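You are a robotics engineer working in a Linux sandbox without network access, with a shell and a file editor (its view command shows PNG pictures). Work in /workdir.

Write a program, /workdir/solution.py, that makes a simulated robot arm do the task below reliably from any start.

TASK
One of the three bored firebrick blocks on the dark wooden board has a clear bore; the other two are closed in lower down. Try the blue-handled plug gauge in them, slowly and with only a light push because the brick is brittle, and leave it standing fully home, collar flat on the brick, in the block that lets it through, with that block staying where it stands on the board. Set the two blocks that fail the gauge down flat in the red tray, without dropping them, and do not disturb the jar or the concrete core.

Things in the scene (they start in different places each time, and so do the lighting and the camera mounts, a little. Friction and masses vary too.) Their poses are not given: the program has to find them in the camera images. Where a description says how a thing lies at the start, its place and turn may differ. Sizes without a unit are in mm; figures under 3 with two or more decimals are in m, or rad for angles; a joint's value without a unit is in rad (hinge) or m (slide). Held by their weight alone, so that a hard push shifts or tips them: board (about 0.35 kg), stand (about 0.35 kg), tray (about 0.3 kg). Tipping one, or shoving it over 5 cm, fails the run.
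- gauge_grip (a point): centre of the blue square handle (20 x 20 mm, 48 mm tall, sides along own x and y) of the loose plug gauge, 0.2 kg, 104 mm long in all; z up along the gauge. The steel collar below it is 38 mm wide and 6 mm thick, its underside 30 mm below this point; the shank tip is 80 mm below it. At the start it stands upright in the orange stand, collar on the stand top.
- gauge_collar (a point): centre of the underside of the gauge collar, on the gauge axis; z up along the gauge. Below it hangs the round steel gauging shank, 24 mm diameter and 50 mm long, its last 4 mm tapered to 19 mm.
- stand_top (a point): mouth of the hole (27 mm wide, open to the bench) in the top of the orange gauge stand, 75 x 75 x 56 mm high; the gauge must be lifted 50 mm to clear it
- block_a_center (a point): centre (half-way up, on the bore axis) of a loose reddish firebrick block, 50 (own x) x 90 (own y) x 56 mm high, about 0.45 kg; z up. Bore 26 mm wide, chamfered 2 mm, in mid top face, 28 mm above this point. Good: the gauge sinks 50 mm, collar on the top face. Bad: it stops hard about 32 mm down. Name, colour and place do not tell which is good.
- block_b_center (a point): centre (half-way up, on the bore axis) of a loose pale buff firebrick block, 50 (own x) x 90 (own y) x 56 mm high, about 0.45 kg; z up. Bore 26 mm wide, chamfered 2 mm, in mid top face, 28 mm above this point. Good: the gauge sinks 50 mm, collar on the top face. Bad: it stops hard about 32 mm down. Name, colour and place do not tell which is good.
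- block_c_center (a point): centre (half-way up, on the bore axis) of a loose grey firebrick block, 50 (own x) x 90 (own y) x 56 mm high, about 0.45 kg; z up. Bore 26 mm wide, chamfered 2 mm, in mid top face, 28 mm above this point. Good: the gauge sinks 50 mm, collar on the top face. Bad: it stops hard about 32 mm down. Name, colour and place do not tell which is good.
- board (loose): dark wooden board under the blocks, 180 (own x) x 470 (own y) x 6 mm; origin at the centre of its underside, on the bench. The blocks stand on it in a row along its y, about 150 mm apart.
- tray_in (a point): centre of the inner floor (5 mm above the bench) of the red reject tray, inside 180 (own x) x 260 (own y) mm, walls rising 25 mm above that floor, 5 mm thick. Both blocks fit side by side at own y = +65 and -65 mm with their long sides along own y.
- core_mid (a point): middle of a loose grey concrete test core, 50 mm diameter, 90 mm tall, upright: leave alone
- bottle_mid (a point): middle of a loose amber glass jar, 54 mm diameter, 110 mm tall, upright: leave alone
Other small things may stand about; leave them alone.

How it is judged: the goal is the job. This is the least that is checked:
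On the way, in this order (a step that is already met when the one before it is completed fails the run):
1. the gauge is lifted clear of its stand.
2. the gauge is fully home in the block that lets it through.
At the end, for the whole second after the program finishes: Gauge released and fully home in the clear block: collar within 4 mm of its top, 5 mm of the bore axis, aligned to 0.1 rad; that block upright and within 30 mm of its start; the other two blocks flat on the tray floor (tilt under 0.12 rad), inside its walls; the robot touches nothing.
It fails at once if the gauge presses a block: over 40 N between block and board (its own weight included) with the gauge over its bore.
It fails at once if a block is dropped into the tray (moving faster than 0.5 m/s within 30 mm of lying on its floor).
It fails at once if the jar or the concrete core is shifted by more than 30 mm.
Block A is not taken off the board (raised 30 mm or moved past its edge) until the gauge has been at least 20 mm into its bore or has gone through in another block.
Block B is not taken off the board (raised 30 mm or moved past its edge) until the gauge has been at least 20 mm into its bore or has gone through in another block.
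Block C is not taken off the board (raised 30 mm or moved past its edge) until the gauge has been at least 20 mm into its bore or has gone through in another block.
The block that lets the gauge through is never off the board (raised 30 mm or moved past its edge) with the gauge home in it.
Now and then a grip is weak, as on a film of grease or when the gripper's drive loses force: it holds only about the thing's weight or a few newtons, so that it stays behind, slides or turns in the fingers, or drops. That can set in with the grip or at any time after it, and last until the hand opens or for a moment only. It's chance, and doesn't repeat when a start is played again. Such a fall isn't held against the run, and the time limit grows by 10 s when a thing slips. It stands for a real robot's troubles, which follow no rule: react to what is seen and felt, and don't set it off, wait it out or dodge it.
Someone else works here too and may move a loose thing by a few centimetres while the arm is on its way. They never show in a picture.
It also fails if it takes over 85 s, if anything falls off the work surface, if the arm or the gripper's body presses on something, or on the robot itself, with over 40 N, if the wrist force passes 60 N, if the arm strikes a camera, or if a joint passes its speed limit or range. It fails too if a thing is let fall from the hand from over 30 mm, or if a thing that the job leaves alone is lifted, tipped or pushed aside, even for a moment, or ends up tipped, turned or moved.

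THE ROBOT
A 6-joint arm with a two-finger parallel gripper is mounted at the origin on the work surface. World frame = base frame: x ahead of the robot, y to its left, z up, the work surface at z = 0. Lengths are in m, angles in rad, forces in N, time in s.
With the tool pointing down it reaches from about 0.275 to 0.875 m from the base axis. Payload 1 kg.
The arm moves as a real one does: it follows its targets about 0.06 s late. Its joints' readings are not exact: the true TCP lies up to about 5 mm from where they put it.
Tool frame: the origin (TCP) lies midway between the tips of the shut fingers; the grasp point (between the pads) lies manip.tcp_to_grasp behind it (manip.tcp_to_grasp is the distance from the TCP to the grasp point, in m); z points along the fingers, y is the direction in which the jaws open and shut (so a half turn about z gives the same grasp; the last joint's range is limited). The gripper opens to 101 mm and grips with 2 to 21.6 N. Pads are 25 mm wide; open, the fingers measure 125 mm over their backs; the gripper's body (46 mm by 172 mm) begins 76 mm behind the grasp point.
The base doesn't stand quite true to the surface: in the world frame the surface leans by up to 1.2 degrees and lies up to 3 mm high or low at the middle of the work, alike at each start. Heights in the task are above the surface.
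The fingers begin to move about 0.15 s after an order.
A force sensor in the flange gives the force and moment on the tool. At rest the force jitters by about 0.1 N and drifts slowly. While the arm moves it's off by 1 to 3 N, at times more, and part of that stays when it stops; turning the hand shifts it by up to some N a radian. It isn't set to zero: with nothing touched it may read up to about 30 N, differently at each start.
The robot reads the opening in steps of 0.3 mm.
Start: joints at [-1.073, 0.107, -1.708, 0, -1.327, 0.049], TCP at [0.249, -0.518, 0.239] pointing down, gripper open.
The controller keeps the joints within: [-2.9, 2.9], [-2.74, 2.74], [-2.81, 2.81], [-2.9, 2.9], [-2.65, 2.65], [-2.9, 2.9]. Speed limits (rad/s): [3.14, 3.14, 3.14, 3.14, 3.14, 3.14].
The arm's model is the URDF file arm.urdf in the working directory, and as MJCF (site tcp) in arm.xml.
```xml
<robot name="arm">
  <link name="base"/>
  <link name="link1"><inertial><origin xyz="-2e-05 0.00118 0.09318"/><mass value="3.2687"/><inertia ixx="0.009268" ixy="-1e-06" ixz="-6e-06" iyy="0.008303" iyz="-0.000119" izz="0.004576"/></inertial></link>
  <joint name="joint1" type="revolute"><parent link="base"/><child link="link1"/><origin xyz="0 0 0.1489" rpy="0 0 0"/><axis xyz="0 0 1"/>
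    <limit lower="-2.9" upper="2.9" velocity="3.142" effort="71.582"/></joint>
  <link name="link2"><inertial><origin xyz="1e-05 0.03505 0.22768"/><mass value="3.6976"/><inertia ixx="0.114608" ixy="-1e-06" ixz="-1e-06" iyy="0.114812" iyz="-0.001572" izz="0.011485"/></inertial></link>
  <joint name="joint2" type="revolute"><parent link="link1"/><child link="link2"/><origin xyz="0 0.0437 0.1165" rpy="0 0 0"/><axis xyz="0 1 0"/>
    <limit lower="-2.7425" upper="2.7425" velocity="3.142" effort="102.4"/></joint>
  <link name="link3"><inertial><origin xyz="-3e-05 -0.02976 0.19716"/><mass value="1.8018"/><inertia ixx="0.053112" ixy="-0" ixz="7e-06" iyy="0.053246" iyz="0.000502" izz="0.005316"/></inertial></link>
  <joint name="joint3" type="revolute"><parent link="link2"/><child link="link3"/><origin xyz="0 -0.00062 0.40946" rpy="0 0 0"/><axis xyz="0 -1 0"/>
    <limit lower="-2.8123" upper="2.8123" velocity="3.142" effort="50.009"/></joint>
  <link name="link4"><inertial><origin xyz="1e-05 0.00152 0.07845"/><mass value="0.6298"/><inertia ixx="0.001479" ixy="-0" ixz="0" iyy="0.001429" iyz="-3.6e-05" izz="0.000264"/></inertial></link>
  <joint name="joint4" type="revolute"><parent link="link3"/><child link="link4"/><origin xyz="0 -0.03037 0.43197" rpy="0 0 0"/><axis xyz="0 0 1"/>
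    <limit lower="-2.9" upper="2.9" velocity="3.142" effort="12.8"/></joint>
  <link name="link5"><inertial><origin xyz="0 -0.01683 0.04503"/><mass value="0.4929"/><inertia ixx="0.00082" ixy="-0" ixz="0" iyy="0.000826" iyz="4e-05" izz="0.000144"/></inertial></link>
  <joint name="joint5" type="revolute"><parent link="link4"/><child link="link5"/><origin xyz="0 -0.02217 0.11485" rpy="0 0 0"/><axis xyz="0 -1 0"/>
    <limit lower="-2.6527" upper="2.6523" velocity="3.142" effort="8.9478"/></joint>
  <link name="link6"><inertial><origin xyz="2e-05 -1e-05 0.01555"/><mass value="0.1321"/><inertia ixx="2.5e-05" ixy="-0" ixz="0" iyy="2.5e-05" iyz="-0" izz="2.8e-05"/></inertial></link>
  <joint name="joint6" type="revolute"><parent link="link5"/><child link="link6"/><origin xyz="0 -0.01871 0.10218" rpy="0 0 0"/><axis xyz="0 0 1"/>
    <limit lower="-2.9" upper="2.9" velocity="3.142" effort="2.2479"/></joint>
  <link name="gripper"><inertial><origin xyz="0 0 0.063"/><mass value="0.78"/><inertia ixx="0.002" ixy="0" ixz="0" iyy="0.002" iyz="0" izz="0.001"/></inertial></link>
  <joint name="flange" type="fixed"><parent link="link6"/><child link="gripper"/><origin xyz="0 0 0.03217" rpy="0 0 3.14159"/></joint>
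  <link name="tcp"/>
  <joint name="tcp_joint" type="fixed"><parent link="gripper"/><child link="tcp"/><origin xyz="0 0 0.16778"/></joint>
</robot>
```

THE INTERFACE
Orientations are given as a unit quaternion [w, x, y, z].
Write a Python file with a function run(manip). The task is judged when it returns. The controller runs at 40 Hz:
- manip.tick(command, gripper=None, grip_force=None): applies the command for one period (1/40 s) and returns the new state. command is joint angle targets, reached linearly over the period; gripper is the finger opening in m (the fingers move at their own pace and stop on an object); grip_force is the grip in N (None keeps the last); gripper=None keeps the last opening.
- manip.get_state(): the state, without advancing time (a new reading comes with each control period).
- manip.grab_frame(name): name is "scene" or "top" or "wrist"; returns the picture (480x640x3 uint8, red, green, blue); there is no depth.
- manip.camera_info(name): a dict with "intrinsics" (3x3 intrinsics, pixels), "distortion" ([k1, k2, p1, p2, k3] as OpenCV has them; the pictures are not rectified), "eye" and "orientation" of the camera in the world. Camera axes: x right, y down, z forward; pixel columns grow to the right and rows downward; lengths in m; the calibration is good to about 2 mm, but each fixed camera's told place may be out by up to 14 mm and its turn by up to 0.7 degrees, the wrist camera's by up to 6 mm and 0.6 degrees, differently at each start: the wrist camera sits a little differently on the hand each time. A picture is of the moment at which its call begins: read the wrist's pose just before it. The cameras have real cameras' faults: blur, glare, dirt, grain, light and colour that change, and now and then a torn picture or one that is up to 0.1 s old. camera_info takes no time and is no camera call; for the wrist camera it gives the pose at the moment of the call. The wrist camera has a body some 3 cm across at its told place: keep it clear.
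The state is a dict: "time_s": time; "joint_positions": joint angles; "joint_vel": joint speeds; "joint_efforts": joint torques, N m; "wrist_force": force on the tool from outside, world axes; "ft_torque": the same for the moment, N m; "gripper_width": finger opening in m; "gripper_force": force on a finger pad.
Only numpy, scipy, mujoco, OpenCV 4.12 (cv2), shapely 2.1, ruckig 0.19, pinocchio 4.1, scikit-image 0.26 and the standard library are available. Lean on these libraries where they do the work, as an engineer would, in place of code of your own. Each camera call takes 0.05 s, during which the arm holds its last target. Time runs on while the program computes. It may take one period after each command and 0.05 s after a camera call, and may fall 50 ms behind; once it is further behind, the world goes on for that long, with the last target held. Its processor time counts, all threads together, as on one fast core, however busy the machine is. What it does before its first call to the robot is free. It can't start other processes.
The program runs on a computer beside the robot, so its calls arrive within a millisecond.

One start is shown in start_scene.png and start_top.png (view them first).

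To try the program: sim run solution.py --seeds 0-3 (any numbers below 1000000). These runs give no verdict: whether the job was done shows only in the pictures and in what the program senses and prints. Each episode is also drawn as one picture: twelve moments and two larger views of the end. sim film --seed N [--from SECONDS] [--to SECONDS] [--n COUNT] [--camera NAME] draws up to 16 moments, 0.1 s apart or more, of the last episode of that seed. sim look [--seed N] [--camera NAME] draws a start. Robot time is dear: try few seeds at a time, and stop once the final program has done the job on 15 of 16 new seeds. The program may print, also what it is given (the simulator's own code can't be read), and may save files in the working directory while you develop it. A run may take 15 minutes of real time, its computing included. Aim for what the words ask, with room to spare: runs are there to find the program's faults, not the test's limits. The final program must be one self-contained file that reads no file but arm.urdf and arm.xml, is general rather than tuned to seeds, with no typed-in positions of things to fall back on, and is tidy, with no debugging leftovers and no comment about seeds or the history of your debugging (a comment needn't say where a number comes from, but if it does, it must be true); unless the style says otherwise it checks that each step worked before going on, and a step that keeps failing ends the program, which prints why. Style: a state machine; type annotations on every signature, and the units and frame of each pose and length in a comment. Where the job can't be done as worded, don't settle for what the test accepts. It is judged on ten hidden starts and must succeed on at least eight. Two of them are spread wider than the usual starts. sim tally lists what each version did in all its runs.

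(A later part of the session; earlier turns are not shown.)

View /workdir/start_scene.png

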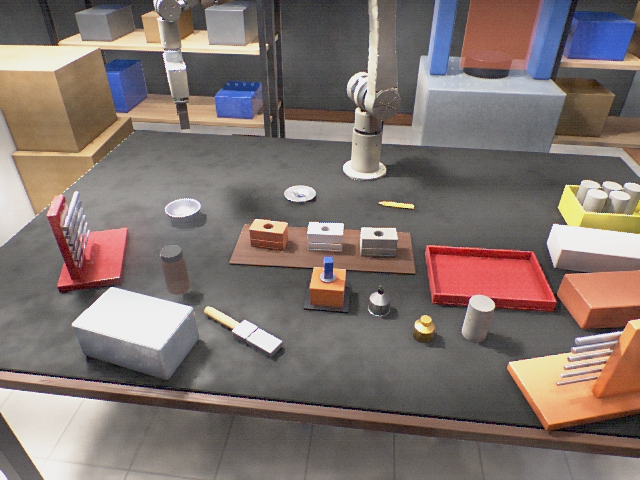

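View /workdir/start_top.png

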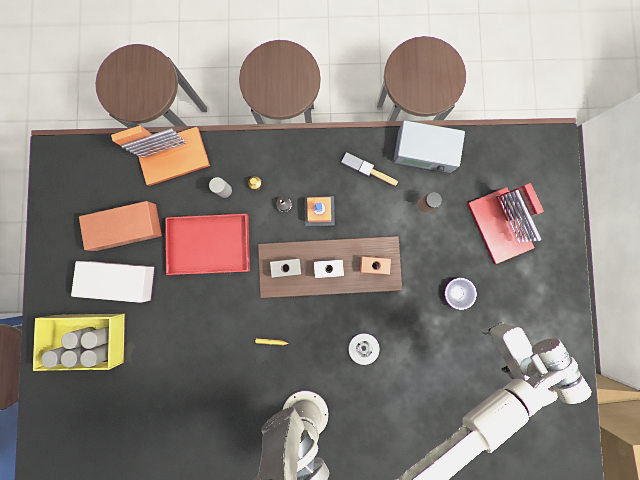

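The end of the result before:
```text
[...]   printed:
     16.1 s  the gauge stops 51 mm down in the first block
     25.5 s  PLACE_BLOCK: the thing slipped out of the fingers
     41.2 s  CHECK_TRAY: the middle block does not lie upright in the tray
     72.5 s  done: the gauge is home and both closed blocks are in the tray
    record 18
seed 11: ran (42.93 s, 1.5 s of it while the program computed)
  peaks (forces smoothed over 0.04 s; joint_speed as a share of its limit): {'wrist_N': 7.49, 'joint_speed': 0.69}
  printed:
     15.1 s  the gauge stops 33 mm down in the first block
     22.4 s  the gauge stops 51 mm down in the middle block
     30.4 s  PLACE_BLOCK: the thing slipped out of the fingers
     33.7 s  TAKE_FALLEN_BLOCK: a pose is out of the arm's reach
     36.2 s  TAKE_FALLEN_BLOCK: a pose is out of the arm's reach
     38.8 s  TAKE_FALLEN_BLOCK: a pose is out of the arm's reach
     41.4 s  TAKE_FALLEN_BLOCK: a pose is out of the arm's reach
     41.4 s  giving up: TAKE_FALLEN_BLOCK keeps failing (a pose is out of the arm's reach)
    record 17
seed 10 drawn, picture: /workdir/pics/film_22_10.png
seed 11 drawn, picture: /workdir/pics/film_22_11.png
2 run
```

```bash
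cd /workdir; python3 -c "import solution" && grep -nE "^(def|class) |^    def " solution.py | awk -F'[ (]+' '{printf "%s ",$0~/^[0-9]+:    /?$3:$2}'; echo; wc -l solution.py; awk 'length>120{print FNR": "$0}' solution.py; sed -n '/INJECTED/,$p' data/r18.log | grep -v best_fit | head -40
```

```bash
cd /workdir; sed -n '1,175p' solution.py
```

```text
pose shift inverse apply yaw_of turn_of wrap unit line corners rectangle circle box_edges box_solid centred_solid round_solid carried hidden_by hand_solids Shape: visible_edges Template: Freedom: Fit: View: project sample match_edges misfit refine best_fit shows search feature_maps shows_recess Sighting: adjust_mount unpack misfits residuals Fault Lost Arm: __init__ tool opening force forward solve plan can_reach easiest tick wait move press grip between Cameras: __init__ told_pose view State Thing: top distance tilt rolled footprint Job: __init__ run report up slanting height level rise hover sight locate close_on between_pads swung check_grip trial_lift survey calibrate gauge_in see_standing_gauge take_gauge lift_gauge raise_gauge tool_over aim_at depth_in try_bore reject check_gauge search_view find_gauge clearance take_fallen_gauge turn_to next_block take_block tool_holding raise_block carry_block free_slot locate_tray place_block lies_in_tray check_tray find_block face_block take_fallen_block run 
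1347 solution.py
284:             edges = edges[~hidden_by(self.screens, apply(to_tool, self.camera[:3, 3]), apply(to_tool @ guess, edges[:, :3]))]
326:             errors = [self.misfit(fit, to_camera @ moved(by)) for by in change + np.vstack([np.zeros(6), 1e-5 * np.eye(6)])]
383:                 cv2.scaleAdd(maps[key][margin + y:margin + y + rows, margin + x:margin + x + columns], weight, score, score)
657:             self.lens_maps[name] = cv2.initUndistortRectifyMap(intrinsics, np.array(info["distortion"]), None, intrinsics,
878:             rough = sorted((view.refine(shape, guess, freedom, (8, 4)) for guess in guesses), key=lambda one: -one.support)
915:         matches = view.search(BLOCK_TOP, self.board.pose @ shift(z=BOARD_SIZE[2]), (0.09, 0.235), 0.003, count=3, apart=0.07)
930:         for spot, height, ways in ((middle @ shift(yaw=np.pi / 2), 0.27, 2), (middle, 0.27, 2), (self.stand.pose, 0.16, 4)):
1113:         outline = [(x * half_x, y * half_y, z) for x in (-1, 1) for y in np.linspace(-1, 1, 5) for half_x, half_y, z in (
1117:         for thing, (width, length, height) in [(self.stand, STAND_SIZE), *((block, BLOCK_SIZE) for block in self.blocks)]:
1320:         fit = view.refine(BLOCK, block.pose, PROPPED, (16, 10, 6, 4, 3, 2) if tilt(block.pose) < np.pi / 4 else (6, 4, 3, 2))
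 25.0   INJECTED DROP
 25.5   ** PLACE_BLOCK: the thing slipped out of the fingers
 25.5   FIND_BLOCK
 27.5   search [0.85, 0.74, 0.72, 0.69] [494.  312.8  -0.6] [ 0.6  0.1 -3.8]
 27.5   sight tray 1.00 n=184 moved 1.9
 27.5   search [0.67, 0.45, 0.43, 0.41, 0.4] [628.2 264.8   6.8] [  0.5   0.1 -12.2]
 27.5   search [0.68, 0.58, 0.48, 0.45, 0.45] [626.4 266.9   6.8] [  0.5   0.1 -16. ]
 28.6   recess 0.29 mouth 0.17
 28.6   TAKE_FALLEN_BLOCK
 32.0   ref 0.53 n=102 [ 1.9 -0.5 -2.9] [ 0.3 -0.2  0.2]
 35.7   CARRY_BLOCK
 35.7   PLACE_BLOCK
 38.4   press None h=11.2
 38.8   CHECK_TRAY
 41.2   sight tray 0.99 n=168 moved 0.9
 41.2   sight middle block 0.70 n=102 moved 55.7
 41.2   recess 0.50 mouth 0.07
 41.2   ** CHECK_TRAY: the middle block does not lie upright in the tray
 41.2   FIND_BLOCK
 42.5   search [0.85, 0.74, 0.69, 0.67] [493.6 313.8  -0.6] [ 0.6  0.1 -3.7]
 42.5   sight tray 1.00 n=184 moved 0.8
 42.5   search [0.43, 0.42, 0.41, 0.4, 0.39] [536.7 403.7   8.2] [ 0.5 -0.4 94.9]
 42.5   search [0.85, 0.67, 0.67, 0.5, 0.48] [497.2 380.2   8. ] [ 0.6  0.1 -3.6]
 43.9   recess 0.59 mouth 0.68
 43.9   TAKE_FALLEN_BLOCK
 47.7   ref 0.74 n=124 [-1.5  1.2 -2.5] [-0.   0.3  0. ]
 51.8   CARRY_BLOCK
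 51.8   PLACE_BLOCK
 54.1   press None h=6.0
 54.5   CHECK_TRAY
 57.0   sight tray 0.99 n=168 moved 0.6
 57.0   sight middle block 0.91 n=108 moved 2.5
 57.0   recess 0.00 mouth 0.47
 57.0   TAKE_BLOCK
 59.2   sight last block 0.99 n=137 moved 1.2
 61.3   ref 0.94 n=105 [ 1.  -0.  -0.2] [-0.   0.1 -0.2]
 62.1   held 0.93 n=103 [ 0.   0.  -0.4] [0.1 0.  0. ]
 62.1   CARRY_BLOCK
 65.0   PLACE_BLOCK
 66.4   held 0.94 n=106 [ 0.  -0.  -0.3] [0. 0. 0.]
```

```text
"""Plug-gauge three firebrick blocks, leave the gauge in the clear one and tray the other two.

Units are m, rad, N and s. A pose is a 4x4 matrix; unless a comment says otherwise it is given in
the world (robot base) frame. Tool frame: origin at the TCP, z along the fingers, y along the jaws.
"""
from __future__ import annotations

from collections import Counter
from contextlib import suppress
from dataclasses import dataclass, field
from enum import Enum, auto
from itertools import combinations
from typing import Any, Callable, Sequence

import cv2
import mujoco
import numpy as np
from scipy.optimize import least_squares
from scipy.spatial.transform import Rotation
from shapely.geometry import LineString, Point, Polygon

cv2.setNumThreads(1)

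Array = np.ndarray
Vector = Sequence[float] | np.ndarray

# Sizes of the things, m.
BLOCK_SIZE = (0.050, 0.090, 0.056)  # own x, y, z
BLOCK_HEIGHT = BLOCK_SIZE[2]
BORE_RADIUS = 0.013
RECESS_WIDTH = 0.028  # the square recess in a block's underside
BOARD_SIZE = (0.180, 0.470, 0.006)  # own x, y, z
TRAY_SIZE = (0.190, 0.270, 0.030)  # own x, y, z, over the walls
TRAY_WALL = 0.005  # thickness of the walls and of the floor
TRAY_SLOT = 0.065  # a block's place along the tray's own y, to either side
STAND_SIZE = (0.075, 0.075, 0.056)  # own x, y, z
SHANK_LENGTH, SHANK_RADIUS, TAPER_LENGTH = 0.050, 0.012, 0.004
COLLAR_HEIGHT, COLLAR_RADIUS = 0.006, 0.019
HANDLE_WIDTH, HANDLE_HEIGHT = 0.020, 0.048
HANDLE_FACE = 0.0193  # width as seen, the edges being rounded
GAUGE_TOP = COLLAR_HEIGHT + HANDLE_HEIGHT  # above the collar's underside


# ---------------------------------------------------------------------------------------------
# Poses
# ---------------------------------------------------------------------------------------------

def pose(position: Vector = (0, 0, 0), turn: Vector = (0, 0, 0)) -> Array:
    """Pose from a position (m) and a rotation vector (rad), both in the parent frame."""
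    result = np.eye(4)
    result[:3, :3] = cv2.Rodrigues(np.array(turn, float))[0]
    result[:3, 3] = position
    return result


def shift(x: float = 0.0, y: float = 0.0, z: float = 0.0, yaw: float = 0.0) -> Array:
    """Pose from an offset (m) and a turn about z (rad), in the parent frame."""
    return pose((x, y, z), (0, 0, yaw))


def inverse(frame: Array) -> Array:
    return np.linalg.inv(frame)


def apply(frame: Array, points: Vector) -> Array:
    """Carry points (m) from a frame into its parent."""
    return np.asarray(points) @ frame[:3, :3].T + frame[:3, 3]


def yaw_of(frame: Array) -> float:
    """Heading (rad) of a frame's x axis about its parent's z."""
    return float(np.arctan2(frame[1, 0], frame[0, 0]))


def turn_of(frame: Array) -> Array:
    """Rotation vector (rad) of a frame in its parent."""
    return Rotation.from_matrix(frame[:3, :3]).as_rotvec()


def wrap(angle: float, period: float = 2 * np.pi) -> float:
    return (angle + period / 2) % period - period / 2


def unit(vectors: Array) -> Array:
    return vectors / (np.linalg.norm(vectors, axis=-1, keepdims=True) + 1e-12)


# ---------------------------------------------------------------------------------------------
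# Shapes: edges to look for, and solids that hide edges. Lengths in m, in the thing's own frame.
# ---------------------------------------------------------------------------------------------

def line(start: Vector, end: Vector, step: float) -> Array:
    """Edge samples, one row each: point (m) and unit tangent."""
    span = np.subtract(end, start)
    count = max(2, round(np.linalg.norm(span) / step))
    share = (np.arange(count)[:, None] + 0.75) / (count + 0.5)
    return np.hstack([start + share * span, np.tile(unit(span), (count, 1))])


def corners(width: float, length: float, z: float) -> Array:
    return np.array([(i * width / 2, j * length / 2, z) for i, j in ((1, 1), (-1, 1), (-1, -1), (1, -1))])


def rectangle(width: float, length: float, z: float, step: float) -> Array:
    ring = corners(width, length, z)
    return np.vstack([line(ring[i - 1], ring[i], step) for i in range(4)])


def circle(radius: float, z: float, count: int) -> Array:
    angle = np.linspace(0, 2 * np.pi, count, endpoint=False)
    cos, sin, zero = np.cos(angle), np.sin(angle), np.zeros(count)
    return np.column_stack([radius * cos, radius * sin, zero + z, -sin, cos, zero])


def box_edges(width: float, length: float, low: float, high: float, step: float) -> Array:
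    uprights = [line(a, b, 2 * step) for a, b in zip(corners(width, length, low), corners(width, length, high))]
    return np.vstack([rectangle(width, length, high, step), rectangle(width, length, low, 2 * step), *uprights])


def box_solid(low: Vector, high: Vector) -> Array:
    """A convex solid, one row per face: outward normal and offset (m)."""
    return np.column_stack([np.vstack([np.eye(3), -np.eye(3)]), np.r_[high, np.negative(low)]])


def centred_solid(width: float, length: float, low: float, high: float) -> Array:
    return box_solid((-width / 2, -length / 2, low), (width / 2, length / 2, high))


def round_solid(radius: float, low: float, high: float) -> Array:
    sides = np.column_stack([circle(1.0, 0.0, 20)[:, :3], np.full(20, radius)])
    return np.vstack([sides, (0, 0, 1, high), (0, 0, -1, -low)])


def carried(solid: Array, frame: Array) -> Array:
    """A solid carried from a frame into its parent, grown by 1.5 mm."""
    normals = solid[:, :3] @ frame[:3, :3].T
    return np.column_stack([normals, solid[:, 3] + normals @ frame[:3, 3] + 0.0015])


def hidden_by(solids: Sequence[Array], eye: Array, points: Array) -> Array:
    """Which points have a solid between them and the eye (all in one frame, m)."""
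    hidden = np.zeros(len(points), bool)
    for solid in solids:
        room = solid[:, 3] - 0.0004 - solid[:, :3] @ eye
        rate = (points - eye) @ solid[:, :3].T
        crossing = room / np.where(np.abs(rate) < 1e-9, 1e-9, rate)
        enter = np.where(rate < 0, crossing, 0.0).max(axis=1)
        leave = np.where(rate >= 0, crossing, 1.0).min(axis=1)
        hidden |= enter < np.minimum(leave, 1.0)
    return hidden


def hand_solids(opening: float) -> list[Array]:
    """Generous bounds of the fingers and the gripper's body, tool frame; opening in m."""
    solids = [centred_solid(0.046, 0.172, -0.120, -0.090)]
    for half_x, inner, outer, back, front in ((0.013, 0.0, 0.016, -0.03, 0.004), (0.016, 0.008, 0.034, -0.09, -0.025)):
        near, far = opening / 2 + inner, opening / 2 + outer
        solids += [box_solid((-half_x, near, back), (half_x, far, front)),
                   box_solid((-half_x, -far, back), (half_x, -near, front))]
    return solids


@dataclass
class Shape:
    edges: Array
    solids: list[Array] = field(default_factory=list)
    shank: bool = False  # whether the outline of the gauge's shank belongs to it

    def visible_edges(self, eye: Array) -> Array:
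        """Edge samples that face an eye at the given point (m, own frame)."""
        edges = self.edges
        if self.shank:
            side = SHANK_RADIUS * unit(np.array([-eye[1], eye[0], 0.0]))
            end = np.array([0, 0, TAPER_LENGTH - SHANK_LENGTH])
            edges = np.vstack([edges, line(side, side + end, 0.002), line(-side, end - side, 0.002)])
```

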